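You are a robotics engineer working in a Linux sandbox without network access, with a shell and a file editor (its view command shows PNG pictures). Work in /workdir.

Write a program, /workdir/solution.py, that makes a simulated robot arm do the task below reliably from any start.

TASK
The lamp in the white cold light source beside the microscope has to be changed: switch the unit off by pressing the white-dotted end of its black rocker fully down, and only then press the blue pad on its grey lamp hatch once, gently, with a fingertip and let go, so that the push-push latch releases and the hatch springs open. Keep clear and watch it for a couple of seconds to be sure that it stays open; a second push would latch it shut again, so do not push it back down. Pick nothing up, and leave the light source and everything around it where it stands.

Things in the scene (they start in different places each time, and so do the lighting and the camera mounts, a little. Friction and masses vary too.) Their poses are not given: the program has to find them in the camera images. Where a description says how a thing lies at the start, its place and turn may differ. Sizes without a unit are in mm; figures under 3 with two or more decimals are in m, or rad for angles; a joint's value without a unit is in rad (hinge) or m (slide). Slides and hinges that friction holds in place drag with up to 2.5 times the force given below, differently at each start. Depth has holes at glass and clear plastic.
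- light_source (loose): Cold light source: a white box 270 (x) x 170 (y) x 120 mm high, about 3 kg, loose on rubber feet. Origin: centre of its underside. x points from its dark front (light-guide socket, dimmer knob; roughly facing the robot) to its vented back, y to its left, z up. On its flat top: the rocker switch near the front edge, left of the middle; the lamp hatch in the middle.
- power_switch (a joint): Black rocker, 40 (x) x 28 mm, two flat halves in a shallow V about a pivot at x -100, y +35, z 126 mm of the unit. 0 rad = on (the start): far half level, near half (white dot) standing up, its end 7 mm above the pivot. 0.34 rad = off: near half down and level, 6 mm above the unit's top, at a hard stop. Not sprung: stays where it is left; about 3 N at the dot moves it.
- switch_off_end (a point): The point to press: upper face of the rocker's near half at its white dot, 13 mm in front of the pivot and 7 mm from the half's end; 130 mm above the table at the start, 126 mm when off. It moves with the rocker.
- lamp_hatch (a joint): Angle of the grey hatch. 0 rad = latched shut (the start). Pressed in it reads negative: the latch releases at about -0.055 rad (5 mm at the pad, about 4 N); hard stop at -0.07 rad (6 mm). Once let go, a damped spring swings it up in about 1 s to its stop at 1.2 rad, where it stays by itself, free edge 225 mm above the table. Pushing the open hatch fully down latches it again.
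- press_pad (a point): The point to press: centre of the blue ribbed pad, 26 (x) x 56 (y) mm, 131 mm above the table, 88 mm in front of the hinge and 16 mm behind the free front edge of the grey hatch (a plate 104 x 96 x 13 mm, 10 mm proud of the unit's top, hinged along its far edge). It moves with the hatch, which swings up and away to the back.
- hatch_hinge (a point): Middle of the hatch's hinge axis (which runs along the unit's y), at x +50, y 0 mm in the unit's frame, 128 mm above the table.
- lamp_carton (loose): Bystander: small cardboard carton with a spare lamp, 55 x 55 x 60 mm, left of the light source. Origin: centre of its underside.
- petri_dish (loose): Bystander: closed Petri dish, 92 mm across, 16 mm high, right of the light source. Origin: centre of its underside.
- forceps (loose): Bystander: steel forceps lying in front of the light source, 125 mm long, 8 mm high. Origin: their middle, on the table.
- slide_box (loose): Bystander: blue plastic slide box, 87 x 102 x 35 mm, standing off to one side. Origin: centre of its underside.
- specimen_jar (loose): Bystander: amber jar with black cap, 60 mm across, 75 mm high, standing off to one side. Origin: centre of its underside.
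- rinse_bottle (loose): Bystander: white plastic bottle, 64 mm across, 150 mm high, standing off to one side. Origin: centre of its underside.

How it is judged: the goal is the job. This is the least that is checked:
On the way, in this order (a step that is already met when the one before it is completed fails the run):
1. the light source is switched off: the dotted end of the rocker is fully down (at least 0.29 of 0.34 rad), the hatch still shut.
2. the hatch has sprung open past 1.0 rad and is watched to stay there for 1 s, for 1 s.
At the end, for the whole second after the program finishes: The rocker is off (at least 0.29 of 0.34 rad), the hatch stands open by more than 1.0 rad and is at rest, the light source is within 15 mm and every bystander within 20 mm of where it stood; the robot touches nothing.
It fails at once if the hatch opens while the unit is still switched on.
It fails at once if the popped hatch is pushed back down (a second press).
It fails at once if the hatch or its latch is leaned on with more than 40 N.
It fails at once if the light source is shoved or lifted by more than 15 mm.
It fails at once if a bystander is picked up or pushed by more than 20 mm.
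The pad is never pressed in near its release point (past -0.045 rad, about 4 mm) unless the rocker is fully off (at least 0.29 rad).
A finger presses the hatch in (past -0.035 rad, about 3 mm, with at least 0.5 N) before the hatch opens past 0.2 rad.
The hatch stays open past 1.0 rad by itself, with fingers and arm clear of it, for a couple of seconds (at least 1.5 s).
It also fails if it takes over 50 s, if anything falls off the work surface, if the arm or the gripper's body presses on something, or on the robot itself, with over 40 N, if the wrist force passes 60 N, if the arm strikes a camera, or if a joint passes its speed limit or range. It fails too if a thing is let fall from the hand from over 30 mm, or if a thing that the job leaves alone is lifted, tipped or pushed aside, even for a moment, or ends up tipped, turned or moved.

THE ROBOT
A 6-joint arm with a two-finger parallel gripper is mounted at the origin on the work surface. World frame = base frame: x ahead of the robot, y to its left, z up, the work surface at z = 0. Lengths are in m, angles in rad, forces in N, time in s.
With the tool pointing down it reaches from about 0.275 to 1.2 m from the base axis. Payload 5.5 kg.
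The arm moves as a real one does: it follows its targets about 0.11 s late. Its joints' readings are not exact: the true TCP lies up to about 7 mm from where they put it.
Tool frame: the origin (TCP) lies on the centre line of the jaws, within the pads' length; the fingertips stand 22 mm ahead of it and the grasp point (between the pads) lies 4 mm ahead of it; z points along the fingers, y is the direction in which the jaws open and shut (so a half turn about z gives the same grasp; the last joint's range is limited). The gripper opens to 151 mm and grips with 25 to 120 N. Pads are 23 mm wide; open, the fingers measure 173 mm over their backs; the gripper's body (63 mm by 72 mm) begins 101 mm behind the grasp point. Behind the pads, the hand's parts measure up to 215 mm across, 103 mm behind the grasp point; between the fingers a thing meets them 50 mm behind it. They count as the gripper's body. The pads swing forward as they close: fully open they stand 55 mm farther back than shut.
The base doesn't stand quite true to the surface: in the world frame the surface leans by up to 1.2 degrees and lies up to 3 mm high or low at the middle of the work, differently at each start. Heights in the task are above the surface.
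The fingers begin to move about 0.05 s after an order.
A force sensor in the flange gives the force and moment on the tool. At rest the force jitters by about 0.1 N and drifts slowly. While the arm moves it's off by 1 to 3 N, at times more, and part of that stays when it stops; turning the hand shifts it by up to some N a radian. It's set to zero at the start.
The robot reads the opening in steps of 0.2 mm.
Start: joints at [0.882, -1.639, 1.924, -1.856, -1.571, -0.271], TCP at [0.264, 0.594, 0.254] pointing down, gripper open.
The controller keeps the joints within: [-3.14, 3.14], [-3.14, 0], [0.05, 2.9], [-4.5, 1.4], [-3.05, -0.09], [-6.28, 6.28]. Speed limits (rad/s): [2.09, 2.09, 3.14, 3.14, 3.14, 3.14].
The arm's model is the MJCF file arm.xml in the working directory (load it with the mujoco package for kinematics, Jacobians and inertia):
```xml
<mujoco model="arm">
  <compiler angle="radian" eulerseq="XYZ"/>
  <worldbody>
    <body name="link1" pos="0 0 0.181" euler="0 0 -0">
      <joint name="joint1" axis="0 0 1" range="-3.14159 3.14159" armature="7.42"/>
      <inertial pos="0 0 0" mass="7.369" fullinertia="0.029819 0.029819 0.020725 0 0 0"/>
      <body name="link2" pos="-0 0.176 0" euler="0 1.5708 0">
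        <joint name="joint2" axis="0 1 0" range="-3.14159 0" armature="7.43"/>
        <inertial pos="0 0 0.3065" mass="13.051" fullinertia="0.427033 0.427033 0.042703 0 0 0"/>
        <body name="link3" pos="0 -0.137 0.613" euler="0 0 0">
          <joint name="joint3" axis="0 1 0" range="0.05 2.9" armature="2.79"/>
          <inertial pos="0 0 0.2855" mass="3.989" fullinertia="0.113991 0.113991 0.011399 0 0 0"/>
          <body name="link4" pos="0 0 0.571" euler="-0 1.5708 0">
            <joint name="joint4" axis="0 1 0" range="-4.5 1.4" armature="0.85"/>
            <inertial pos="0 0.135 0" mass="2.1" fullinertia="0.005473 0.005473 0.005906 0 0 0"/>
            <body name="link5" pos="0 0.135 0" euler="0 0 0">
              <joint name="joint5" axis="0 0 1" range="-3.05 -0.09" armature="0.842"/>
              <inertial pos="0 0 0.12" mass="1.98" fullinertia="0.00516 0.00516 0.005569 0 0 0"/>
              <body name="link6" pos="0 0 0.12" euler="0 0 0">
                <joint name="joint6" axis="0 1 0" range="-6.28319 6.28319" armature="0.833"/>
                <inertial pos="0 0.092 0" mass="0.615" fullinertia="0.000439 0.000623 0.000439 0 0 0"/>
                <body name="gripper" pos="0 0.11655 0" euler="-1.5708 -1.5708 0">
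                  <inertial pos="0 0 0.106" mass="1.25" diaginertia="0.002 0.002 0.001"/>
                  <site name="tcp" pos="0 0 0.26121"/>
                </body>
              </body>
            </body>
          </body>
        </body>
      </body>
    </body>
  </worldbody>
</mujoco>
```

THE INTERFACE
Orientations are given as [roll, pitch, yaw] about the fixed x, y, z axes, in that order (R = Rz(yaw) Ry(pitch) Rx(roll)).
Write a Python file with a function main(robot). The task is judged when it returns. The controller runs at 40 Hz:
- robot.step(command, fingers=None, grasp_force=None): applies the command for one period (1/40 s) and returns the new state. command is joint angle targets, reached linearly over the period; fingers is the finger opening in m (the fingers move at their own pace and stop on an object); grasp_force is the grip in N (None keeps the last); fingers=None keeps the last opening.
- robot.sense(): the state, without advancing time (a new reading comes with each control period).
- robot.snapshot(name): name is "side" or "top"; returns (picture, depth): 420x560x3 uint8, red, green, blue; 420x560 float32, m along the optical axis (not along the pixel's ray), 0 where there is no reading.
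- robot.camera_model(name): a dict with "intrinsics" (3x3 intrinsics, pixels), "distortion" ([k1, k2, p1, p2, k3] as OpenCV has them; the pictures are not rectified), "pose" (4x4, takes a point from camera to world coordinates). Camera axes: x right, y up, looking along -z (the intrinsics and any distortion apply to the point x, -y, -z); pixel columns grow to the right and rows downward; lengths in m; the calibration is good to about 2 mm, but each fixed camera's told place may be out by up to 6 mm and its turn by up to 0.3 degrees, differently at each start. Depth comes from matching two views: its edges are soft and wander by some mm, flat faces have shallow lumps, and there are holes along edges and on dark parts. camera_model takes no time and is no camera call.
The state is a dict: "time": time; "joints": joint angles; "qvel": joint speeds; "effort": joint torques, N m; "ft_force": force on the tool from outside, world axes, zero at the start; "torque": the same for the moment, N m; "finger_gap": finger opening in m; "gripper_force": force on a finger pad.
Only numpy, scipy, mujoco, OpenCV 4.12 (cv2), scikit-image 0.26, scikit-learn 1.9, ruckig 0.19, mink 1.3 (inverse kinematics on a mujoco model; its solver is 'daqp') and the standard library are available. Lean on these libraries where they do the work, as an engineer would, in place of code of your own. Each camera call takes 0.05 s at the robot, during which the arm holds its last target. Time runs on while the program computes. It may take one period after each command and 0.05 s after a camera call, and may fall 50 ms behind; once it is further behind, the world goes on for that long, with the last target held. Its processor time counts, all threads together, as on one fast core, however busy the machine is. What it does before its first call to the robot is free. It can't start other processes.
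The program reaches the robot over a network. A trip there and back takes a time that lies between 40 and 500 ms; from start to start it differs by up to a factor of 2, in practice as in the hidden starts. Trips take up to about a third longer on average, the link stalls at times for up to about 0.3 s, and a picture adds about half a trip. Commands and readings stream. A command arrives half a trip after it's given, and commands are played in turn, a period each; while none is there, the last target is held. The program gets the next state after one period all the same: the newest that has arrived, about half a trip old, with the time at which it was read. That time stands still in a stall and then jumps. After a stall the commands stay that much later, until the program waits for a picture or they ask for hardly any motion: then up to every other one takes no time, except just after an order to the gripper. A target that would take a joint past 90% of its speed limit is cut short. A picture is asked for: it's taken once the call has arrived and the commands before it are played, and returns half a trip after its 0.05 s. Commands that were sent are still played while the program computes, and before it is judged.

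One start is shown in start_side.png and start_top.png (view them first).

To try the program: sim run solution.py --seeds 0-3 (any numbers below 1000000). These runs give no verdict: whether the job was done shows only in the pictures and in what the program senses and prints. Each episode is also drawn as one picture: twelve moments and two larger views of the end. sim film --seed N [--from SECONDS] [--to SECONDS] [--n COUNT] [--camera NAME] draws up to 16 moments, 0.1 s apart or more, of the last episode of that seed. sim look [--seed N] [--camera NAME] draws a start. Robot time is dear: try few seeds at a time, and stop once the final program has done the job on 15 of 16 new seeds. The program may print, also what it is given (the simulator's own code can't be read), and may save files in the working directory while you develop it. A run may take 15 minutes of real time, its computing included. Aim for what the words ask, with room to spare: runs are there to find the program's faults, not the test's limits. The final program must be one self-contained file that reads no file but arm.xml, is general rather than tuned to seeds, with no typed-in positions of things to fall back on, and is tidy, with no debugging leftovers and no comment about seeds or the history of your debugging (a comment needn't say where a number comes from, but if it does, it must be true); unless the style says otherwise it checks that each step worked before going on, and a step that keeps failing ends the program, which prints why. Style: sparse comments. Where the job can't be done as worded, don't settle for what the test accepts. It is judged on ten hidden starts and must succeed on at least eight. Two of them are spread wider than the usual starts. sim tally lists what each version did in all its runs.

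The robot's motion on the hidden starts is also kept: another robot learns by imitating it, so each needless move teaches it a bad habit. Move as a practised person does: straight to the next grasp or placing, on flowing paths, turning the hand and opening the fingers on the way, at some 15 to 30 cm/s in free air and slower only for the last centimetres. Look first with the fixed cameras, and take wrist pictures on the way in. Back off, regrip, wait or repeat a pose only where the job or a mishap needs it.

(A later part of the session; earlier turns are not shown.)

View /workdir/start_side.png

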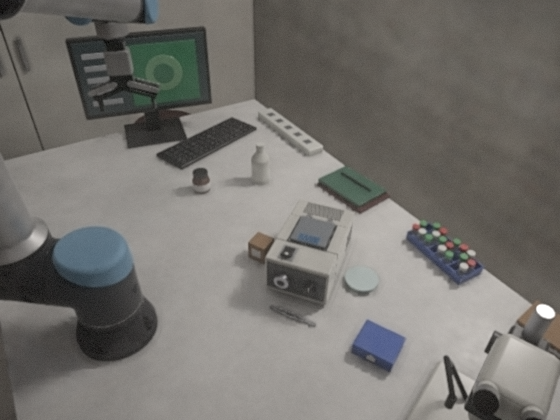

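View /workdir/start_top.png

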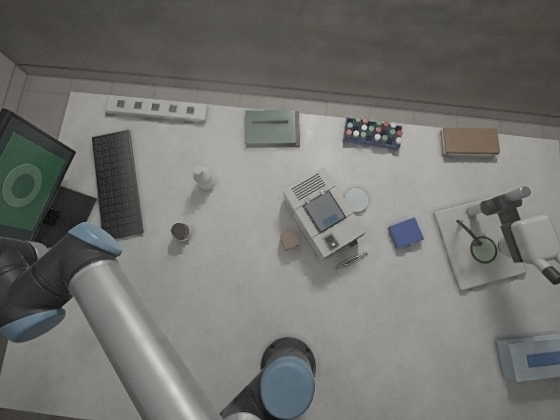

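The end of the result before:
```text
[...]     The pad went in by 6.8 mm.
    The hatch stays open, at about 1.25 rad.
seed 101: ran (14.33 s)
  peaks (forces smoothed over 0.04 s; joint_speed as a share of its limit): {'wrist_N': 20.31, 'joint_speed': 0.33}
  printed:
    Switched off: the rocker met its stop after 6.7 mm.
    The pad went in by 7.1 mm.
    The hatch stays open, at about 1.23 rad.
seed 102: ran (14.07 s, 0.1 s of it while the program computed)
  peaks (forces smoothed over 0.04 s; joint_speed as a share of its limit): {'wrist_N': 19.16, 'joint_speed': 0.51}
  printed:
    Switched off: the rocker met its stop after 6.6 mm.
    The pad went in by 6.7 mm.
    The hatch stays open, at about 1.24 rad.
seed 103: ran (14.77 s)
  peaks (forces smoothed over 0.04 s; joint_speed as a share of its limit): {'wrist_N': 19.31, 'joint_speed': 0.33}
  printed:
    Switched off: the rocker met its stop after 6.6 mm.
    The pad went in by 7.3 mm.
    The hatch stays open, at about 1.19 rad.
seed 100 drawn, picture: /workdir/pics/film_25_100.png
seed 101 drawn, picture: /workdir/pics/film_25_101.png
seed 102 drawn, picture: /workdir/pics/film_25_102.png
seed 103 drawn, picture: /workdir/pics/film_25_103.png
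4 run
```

```bash
cd /workdir; sim film --seed 102 --from 8.7 --to 10.8 --n 16
```

View /workdir/pics/film_25_102.png

```text
picture: /workdir/pics/part_0_102.png
```

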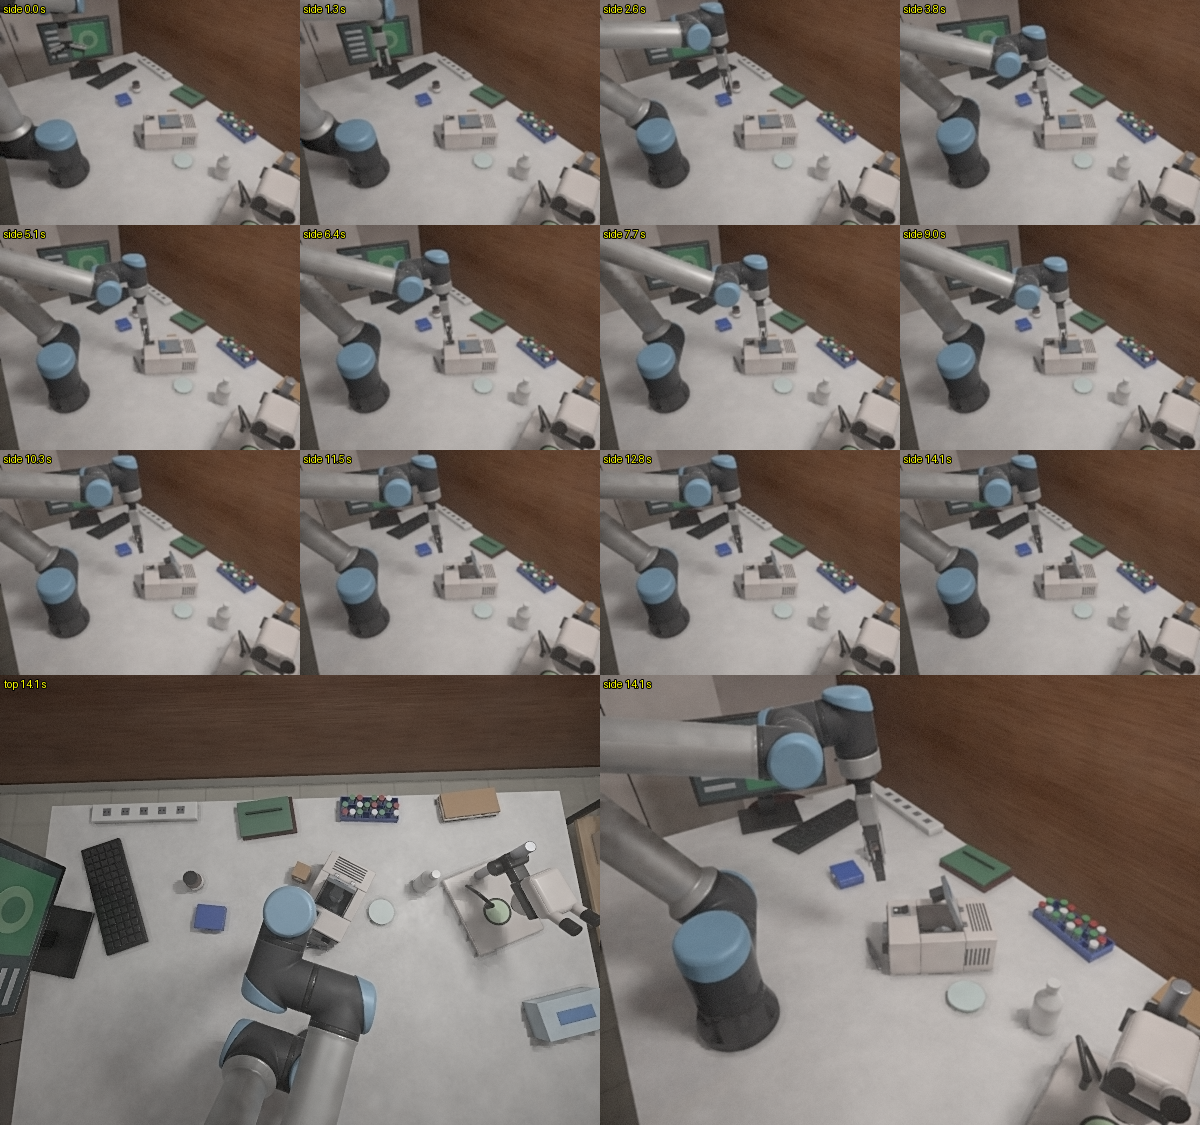

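View /workdir/pics/part_0_102.png

```bash
cd /workdir; sim run solution.py --seeds 104-109 | grep -v -e printed -e drawn
```

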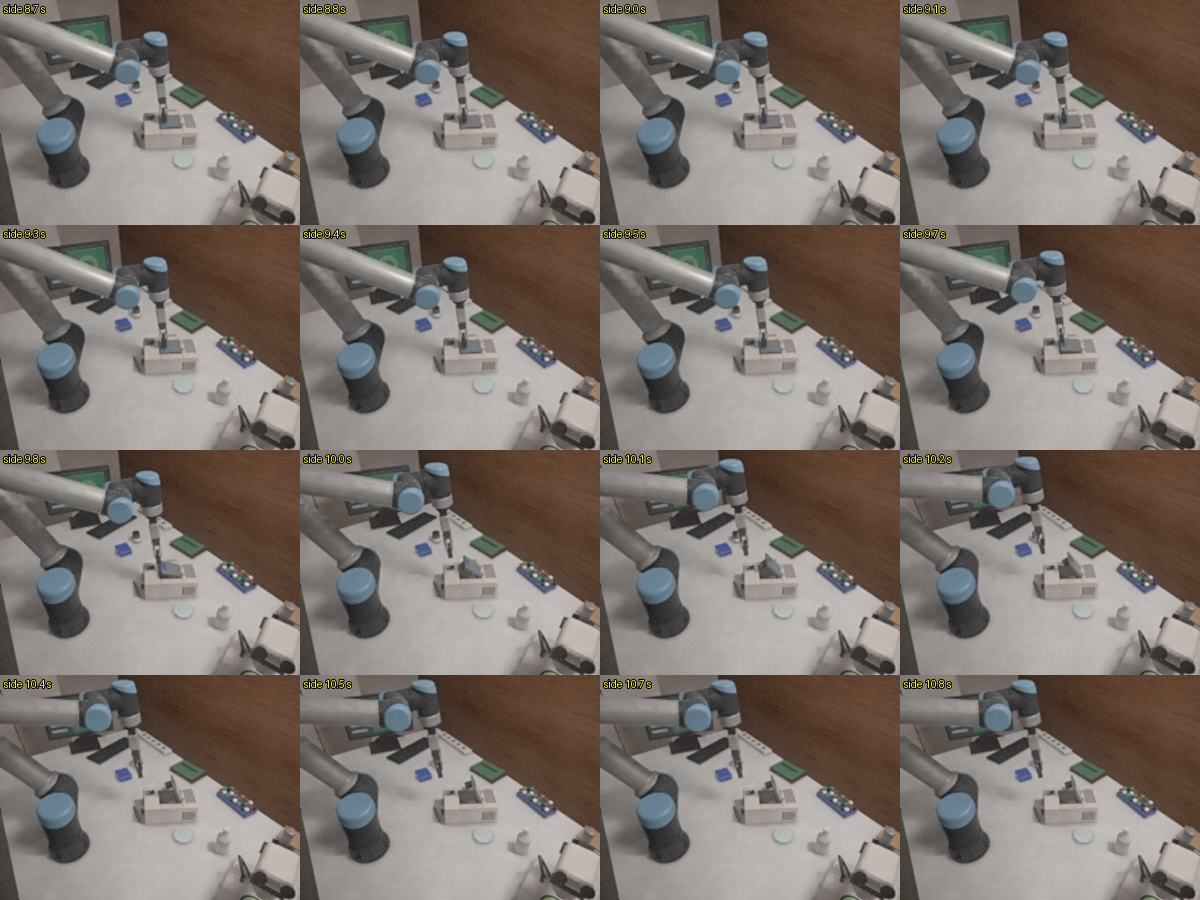

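```text
seed 104: ran (13.48 s, 0.05 s of it while the program computed)
  peaks (forces smoothed over 0.04 s; joint_speed as a share of its limit): {'wrist_N': 18.73, 'joint_speed': 0.55}
    Switched off: the rocker met its stop after 6.7 mm.
    The pad went in by 7.2 mm.
    The hatch stays open, at about 1.22 rad.
seed 105: ran (13.16 s)
  peaks (forces smoothed over 0.04 s; joint_speed as a share of its limit): {'wrist_N': 20.02, 'joint_speed': 0.26}
    Switched off: the rocker met its stop after 6.8 mm.
    The pad went in by 6.8 mm.
    The hatch stays open, at about 1.23 rad.
seed 106: ran (14.43 s)
  peaks (forces smoothed over 0.04 s; joint_speed as a share of its limit): {'wrist_N': 20.09, 'joint_speed': 0.34}
    Switched off: the rocker met its stop after 6.8 mm.
    The pad went in by 7.3 mm.
    The hatch stays open, at about 1.24 rad.
seed 107: ran (13.65 s)
  peaks (forces smoothed over 0.04 s; joint_speed as a share of its limit): {'wrist_N': 20.12, 'joint_speed': 0.35}
    Switched off: the rocker met its stop after 6.6 mm.
    The pad went in by 6.9 mm.
    The hatch stays open, at about 1.23 rad.
seed 108: ran (14.27 s)
  peaks (forces smoothed over 0.04 s; joint_speed as a share of its limit): {'wrist_N': 22.06, 'joint_speed': 0.32}
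    Switched off: the rocker met its stop after 6.8 mm.
    The pad went in by 6.7 mm.
    The hatch stays open, at about 1.21 rad.
seed 109: ran (14.07 s)
  peaks (forces smoothed over 0.04 s; joint_speed as a share of its limit): {'wrist_N': 20.89, 'joint_speed': 0.29}
    Switched off: the rocker met its stop after 6.7 mm.
    The pad went in by 7.0 mm.
    The hatch stays open, at about 1.20 rad.
6 run
```

```bash
cd /workdir; sim run solution.py --seeds 110-115 | grep -v -e printed -e drawn; sim tally; python3 - <<'E'
import cv2,glob,numpy as np
t=[]
for s in range(100,116):
    im=cv2.imread(glob.glob(f"pics/film_*_{s}.png")[0])[675:,600:]
    t.append(cv2.resize(im[130:370,200:480],(480,411),interpolation=cv2.INTER_CUBIC))
cv2.imwrite("v0.png",np.vstack([np.hstack(t[i:i+4]) for i in range(0,16,4)]))
E
sed -n '160,330p' solution.py
```

View /workdir/v0.png

```text
seed 110: ran (14.35 s)
  peaks (forces smoothed over 0.04 s; joint_speed as a share of its limit): {'wrist_N': 19.71, 'joint_speed': 0.35}
    Switched off: the rocker met its stop after 6.5 mm.
    The pad went in by 7.3 mm.
    The hatch stays open, at about 1.18 rad.
seed 111: ran (14.91 s)
  peaks (forces smoothed over 0.04 s; joint_speed as a share of its limit): {'wrist_N': 25.22, 'joint_speed': 0.39}
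    Switched off: the rocker met its stop after 6.7 mm.
    The pad went in by 6.6 mm.
    The hatch stays open, at about 1.18 rad.
seed 112: ran (13.54 s)
  peaks (forces smoothed over 0.04 s; joint_speed as a share of its limit): {'wrist_N': 19.22, 'joint_speed': 0.42}
    Switched off: the rocker met its stop after 6.8 mm.
    The pad went in by 6.7 mm.
    The hatch stays open, at about 1.25 rad.
seed 113: ran (14.68 s)
  peaks (forces smoothed over 0.04 s; joint_speed as a share of its limit): {'wrist_N': 17.8, 'joint_speed': 0.38}
    Switched off: the rocker met its stop after 6.8 mm.
    The pad went in by 7.0 mm.
    The hatch stays open, at about 1.25 rad.
seed 114: ran (14.89 s)
  peaks (forces smoothed over 0.04 s; joint_speed as a share of its limit): {'wrist_N': 20.15, 'joint_speed': 0.37}
    Switched off: the rocker met its stop after 6.7 mm.
    The pad went in by 6.9 mm.
    The hatch stays open, at about 1.16 rad.
seed 115: ran (14.16 s)
  peaks (forces smoothed over 0.04 s; joint_speed as a share of its limit): {'wrist_N': 21.45, 'joint_speed': 0.34}
    Switched off: the rocker met its stop after 6.6 mm.
    The pad went in by 7.0 mm.
    The hatch stays open, at about 1.20 rad.
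6 run
version 1, grab.py: 6 runs, on seeds 0-5; peak wrist force 0 N, highest fall 0 mm, largest shift of a thing to be left alone 0 mm
version 2, exp.py: 2 runs, on seeds 0-1; peak wrist force 30 N, highest fall 0 mm, largest shift of a thing to be left alone 0 mm
version 3, dbg.py: 4 runs, on seeds 4-7; peak wrist force 18 N, highest fall 0 mm, largest shift of a thing to be left alone 0 mm
version 4, dbg.py: 1 runs, on seeds 5; peak wrist force 17 N, highest fall 0 mm, largest shift of a thing to be left alone 0 mm
version 5, dbg.py: 1 runs, on seeds 5; peak wrist force 17 N, highest fall 0 mm, largest shift of a thing to be left alone 0 mm
version 6, dbg.py: 1 runs, on seeds 5; peak wrist force 42 N, highest fall 0 mm, largest shift of a thing to be left alone 0 mm
version 7, dbg.py: 1 runs, on seeds 5; peak wrist force 51 N, highest fall 0 mm, largest shift of a thing to be left alone 0 mm
version 8, dbg.py: 1 runs, on seeds 5; peak wrist force 31 N, highest fall 0 mm, largest shift of a thing to be left alone 0 mm
version 9, dbg.py: 1 runs, on seeds 5; peak wrist force 31 N, highest fall 0 mm, largest shift of a thing to be left alone 0 mm
version 10, dbg.py: 3 runs, on seeds 8-10; peak wrist force 20 N, highest fall 0 mm, largest shift of a thing to be left alone 0 mm
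version 11, solution.py as it stands: 16 runs, on seeds 100-115; peak wrist force 25 N, highest fall 0 mm, largest shift of a thing to be left alone 0 mm
    return np.nan


class Arm:
    """Streams poses of the shut fingertips; `goal` is the last one sent, `tip` the last one read."""

    def __init__(self, robot, model):
        self.robot = robot
        self.sent, self.read = mink.Configuration(model), mink.Configuration(model)
        self.task = mink.FrameTask("tcp", "site", position_cost=1.0, orientation_cost=1.0)
        self.forces = deque(maxlen=2)
        self.update(robot.sense())
        self.sent.update(self.read.q)
        self.goal = self.tip
        self.turn = self.sent.get_transform_frame_to_world("tcp", "site").rotation().as_matrix()

    def update(self, state):
        self.read.update(np.array(state["joints"]))
        self.tip = self.read.get_transform_frame_to_world("tcp", "site").apply(TIP)
        self.forces.append(np.array(state["ft_force"]))
        self.gap = state["finger_gap"]

    def step(self, goal, turn):
        self.goal, self.turn = goal, turn
        self.task.set_target(mink.SE3.from_rotation_and_translation(mink.SO3.from_matrix(turn), goal - turn @ TIP))
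        for _ in range(2):
            self.sent.integrate_inplace(mink.solve_ik(self.sent, [self.task], 1.0, "daqp", 1e-9), 1.0)
        self.update(self.robot.step(self.sent.q, fingers=0.0))

    def sweep(self, controls, turn, end_speed=0.0, acceleration=0.6):
        """Follow a Bezier curve from here, turning the hand on the way."""
        curve = BPoly(np.array([self.goal, *controls])[:, None], [0, 1])
        u = np.linspace(0, 1, 400)
        arc = np.r_[0, np.cumsum(np.linalg.norm(np.diff(curve(u), axis=0), axis=1))]
        limits, timing = InputParameter(1), Trajectory(1)
        limits.current_position, limits.target_position = [0.0], [arc[-1]]
        limits.target_velocity, limits.max_velocity = [end_speed], [0.28]
        limits.max_acceleration, limits.max_jerk = [acceleration], [4 * acceleration]
        Ruckig(1).calculate(limits, timing)
        turning = Slerp([0, 1], Rotation.from_matrix([self.turn, turn]))
        force_limit = np.linalg.norm(self.forces[-1]) + 30.0
        for t in np.linspace(0, timing.duration, int(np.ceil(timing.duration / DT)) + 1)[1:]:
            s = timing.at_time(t)[0][0]
            share = np.clip(s / (0.9 * arc[-1]), 0, 1)
            self.step(curve(np.interp(s, arc, u)), turning(share ** 2 * (3 - 2 * share)).as_matrix())
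            if np.linalg.norm(self.forces[-1]) > force_limit:
                raise Failure("the hand met something on its way")

    def press(self, up, expected, stop_force):
        """Creep down onto a thing at about the expected height, to its stop. Returns how far it gave way."""
        start, speed, touched_at = self.goal, CREEP, None
        free = deque(maxlen=16)
        for _ in range(int(10.0 / DT)):
            force, height = np.mean(self.forces, axis=0) @ up, self.tip @ up
            if touched_at is None:
                free.append(force)
            push = force - np.median(free)
            # Braking upsets the force reading, so light touches count only once the creep is under way.
            settled = height < start @ up - 0.002
            threshold = (TOUCH_FORCE if touched_at is None else RELEASE_FORCE) if settled else 3 * TOUCH_FORCE
            if push < threshold:
                touched_at = None
                speed = np.interp(expected - self.goal @ up, [0.0, 0.004], [CREEP, 0.004])
            else:
                touched_at = height if touched_at is None else touched_at
                stroke = touched_at - height
                if push > stop_force * (1.0 if stroke > FULL_STROKE else 1.6):
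                    return stroke
                speed = min(speed, np.interp(touched_at - self.goal @ up, [0.002, 0.006], [CREEP, 0.003]))
            if height < expected - 0.020:
                break
            # Never far ahead of the readings, so that a stalled link cannot drive the finger in.
            slack = 0.0006 + 0.2 * speed - (height - self.goal @ up)
            self.step(self.goal - up * np.clip(slack, 0, speed * DT), self.turn)
        self.sweep([start], self.turn)
        raise Failure("the fingertip found no stop where one should be")


def pressing_turn(unit, current):
    """Fingers down and leaning, jaws across the unit, whichever way round is nearer."""
    leaning = unit[:3, :3] @ Rotation.from_euler("y", -LEAN).as_matrix()
    return max((leaning * flip for flip in ([1, -1, -1], [-1, 1, -1])), key=lambda R: np.trace(R.T @ current))


def switch_off(arm, unit):
    """Press the rocker to its stop. Returns where the fingertip was then."""
    back, up = unit[:3, 0], unit[:3, 2]
    aim = apply(unit, ROCKER_AIM)
    hover = aim + 0.017 * up
    midway = np.append((arm.goal + hover)[:2] / 2, arm.goal[2])
    arm.sweep([midway, hover + 0.1 * up, hover], pressing_turn(unit, arm.turn), CREEP)
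    if arm.gap > 0.005:
        raise Failure("the fingers did not shut")
    expected, moved = aim @ up, False
    for shift in (0.012, -0.026, None):
        stroke = arm.press(up, expected, stop_force=10.0)
        if stroke > FULL_STROKE or moved:
            print(f"Switched off: the rocker met its stop after {stroke * 1000:.1f} mm.")
            return arm.tip
        print(f"The rocker gave only {stroke * 1000:.1f} mm.")
        if shift is None:
            break
        # A short stroke: too near the pivot, so finish it nearer the end. No stroke: a miss.
        moved = stroke > 0.002
        if moved:
            shift, expected = -0.010, arm.tip @ up + 0.005
        hover = hover + shift * back
        arm.sweep([arm.goal + 0.03 * up, hover + 0.01 * up, hover], arm.turn, CREEP, acceleration=0.2)
    arm.sweep([arm.goal + 0.05 * up], arm.turn)
    raise Failure("the rocker did not go fully down, so the hatch is left shut")


def press_pad(arm, unit, rocker_stop):
    """One press on the pad, then away up and forward, out of the hatch's swing."""
    back, up = unit[:3, 0], unit[:3, 2]
    aim = rocker_stop + unit[:3, :3] @ (PAD - [*ROCKER_AIM[:2], PIVOT[2]]) + TIP_EDGE * back
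    hover = aim + 0.008 * up
    lift = -0.035 * arm.turn[:, 2]
    arm.sweep([arm.goal + lift, hover + 0.03 * up, hover], arm.turn, CREEP)
    stroke = arm.press(up, aim @ up, stop_force=6.5)
    print(f"The pad went in by {stroke * 1000:.1f} mm.")
    away = apply(unit, WATCH_FROM)
    arm.sweep([arm.goal + lift, away + 0.05 * back - 0.025 * up, away], arm.turn, acceleration=1.2)


def watch_hatch(robot, cameras, unit):
    """True once the hatch has been seen open for a couple of seconds, False if it is still shut."""
    start, open_since, rose = robot.sense()["time"], None, False
    while True:
        angle = np.fmax.reduce([hatch_angle(camera, unit) for camera in cameras])
        now = robot.sense()["time"]
        rose = rose or angle > 0.2
        if angle > OPEN_ANGLE:
            open_since = now if open_since is None else open_since
            if now - open_since >= WATCH_TIME:
                print(f"The hatch stays open, at about {angle:.2f} rad.")
                return True
            continue
        open_since = None
        if now - start > 4.0:
            if angle == 0.0 and not rose:
                return False
            raise Failure("the hatch was not seen to stay fully open; it is not pressed again")


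def main(robot):
    model = mujoco.MjModel.from_xml_path("arm.xml")
    cameras = [Camera(robot, name) for name in ("top", "side")]
    try:
        unit = find_unit(cameras)
        arm = Arm(robot, model)
        rocker_stop = switch_off(arm, unit)
        for _ in range(2):
            press_pad(arm, unit, rocker_stop)
            if watch_hatch(robot, cameras, unit):
                return
            print("The hatch is still latched.")
        raise Failure("the latch does not release")
    except Failure as failure:
        print(f"Stopped: {failure}.")
```

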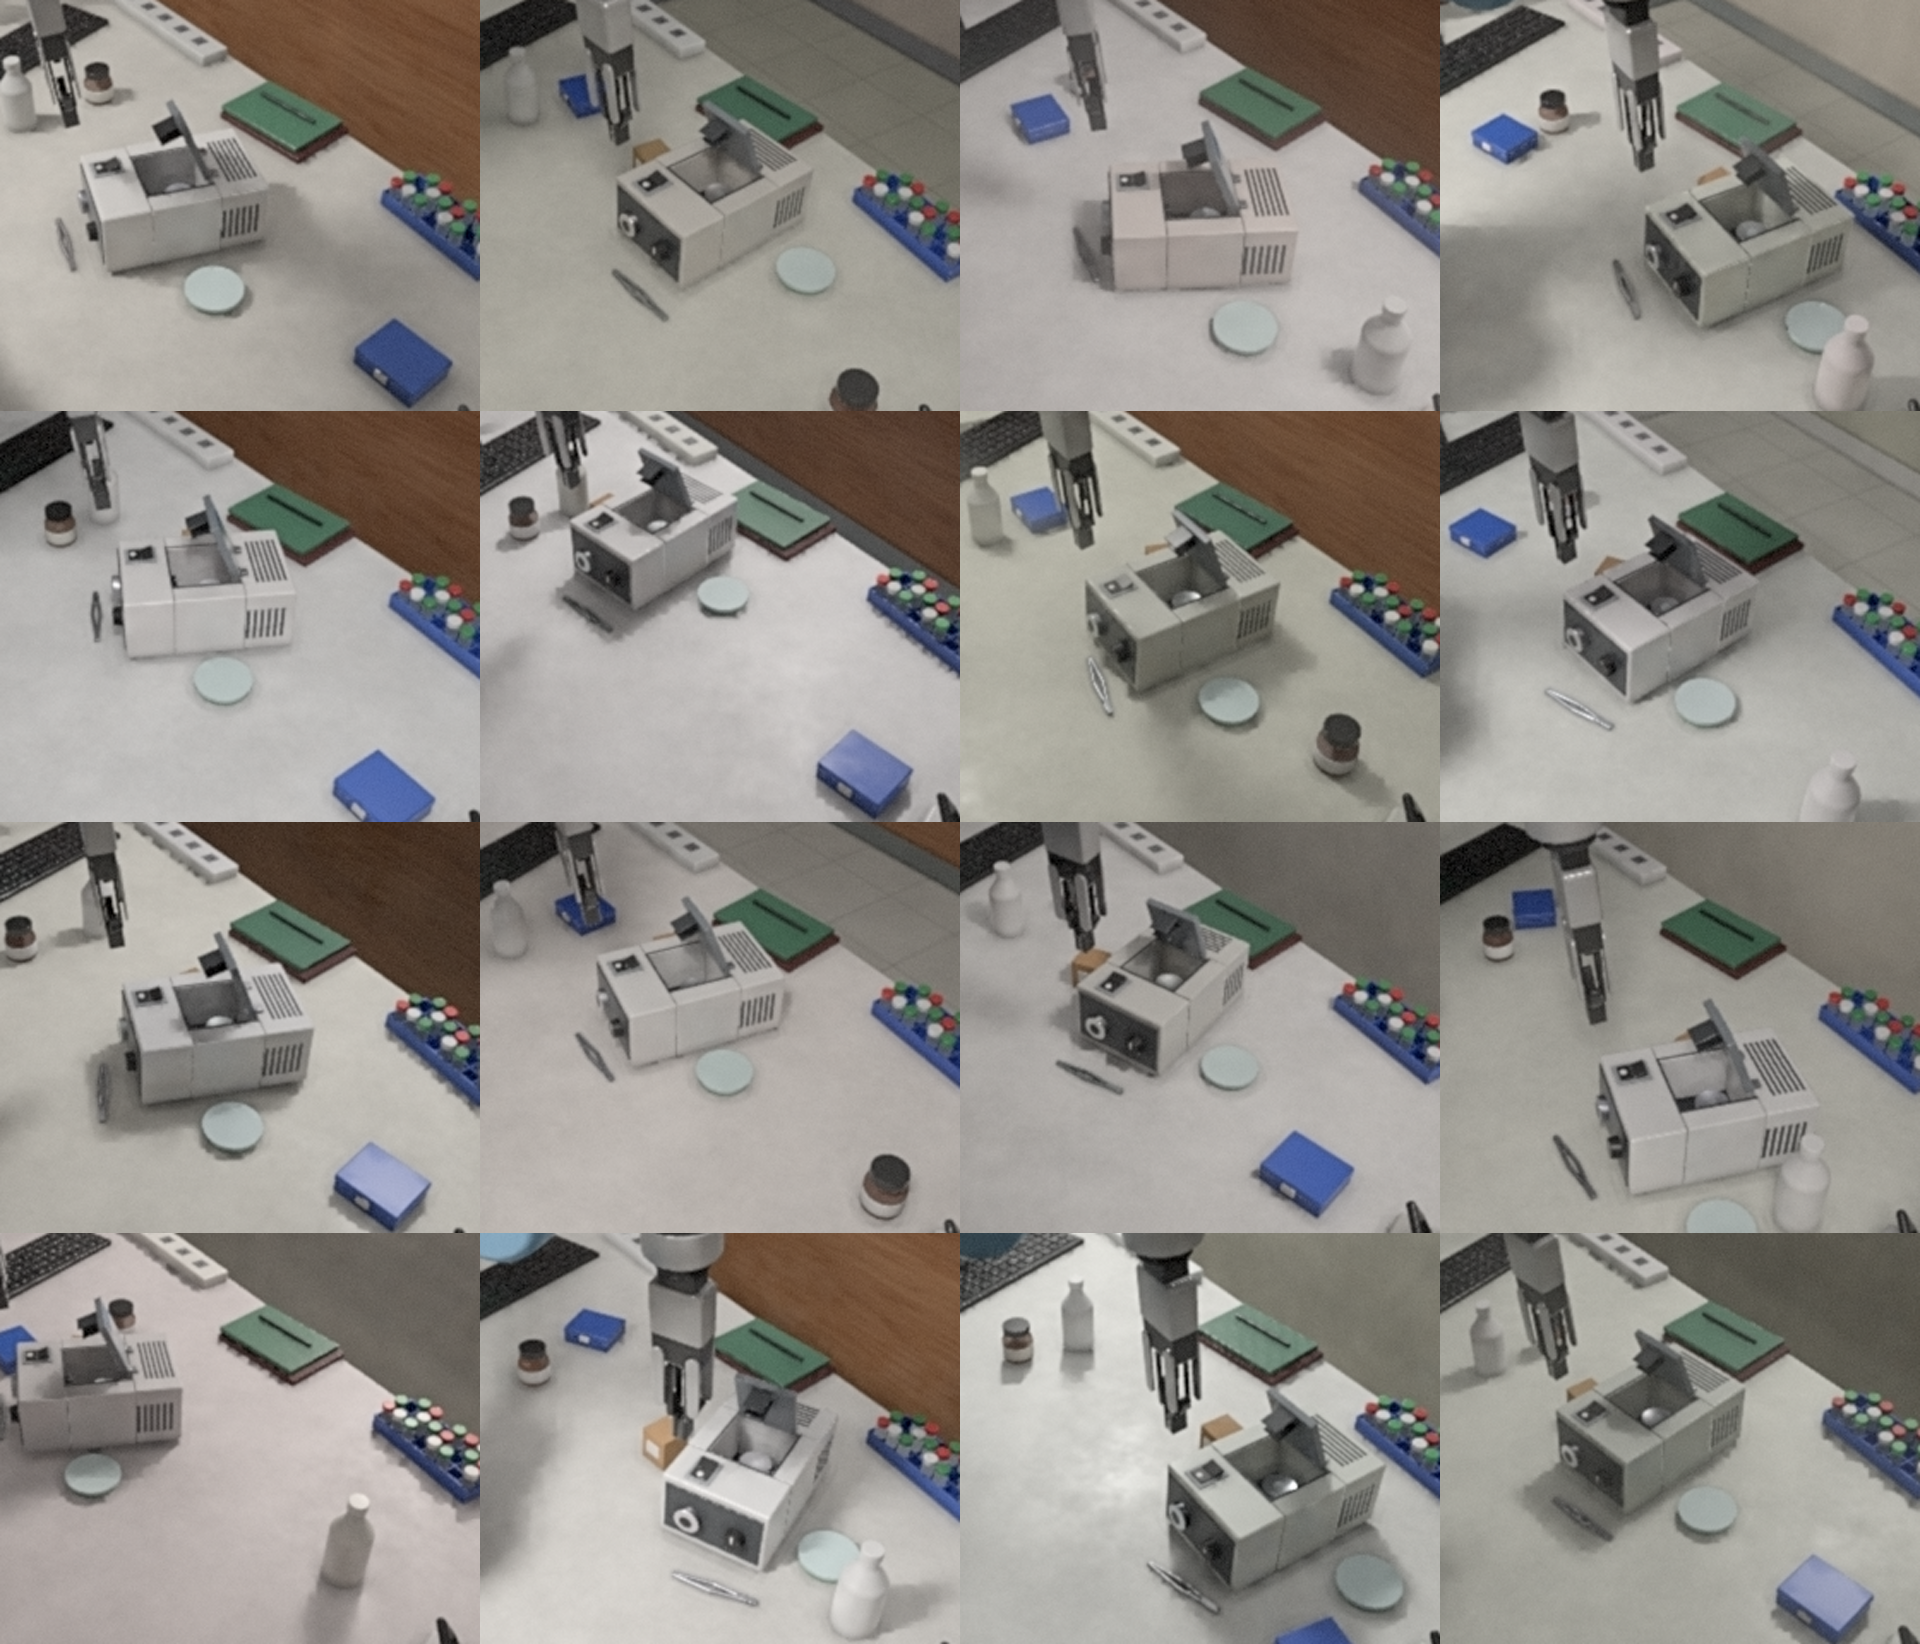

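```bash
cd /workdir; rm -rf data __pycache__ grab.py viz.py per.py exp.py pl.py t.py t2.py t3.py mk.py dbg.py out.txt v0.png v1.png; ls; sim tally | tail -1
```

```text
arm.xml
pics
solution.py
start_side.png
start_top.png
version 11, solution.py as it stands: 16 runs, on seeds 100-115; peak wrist force 25 N, highest fall 0 mm, largest shift of a thing to be left alone 0 mm
```

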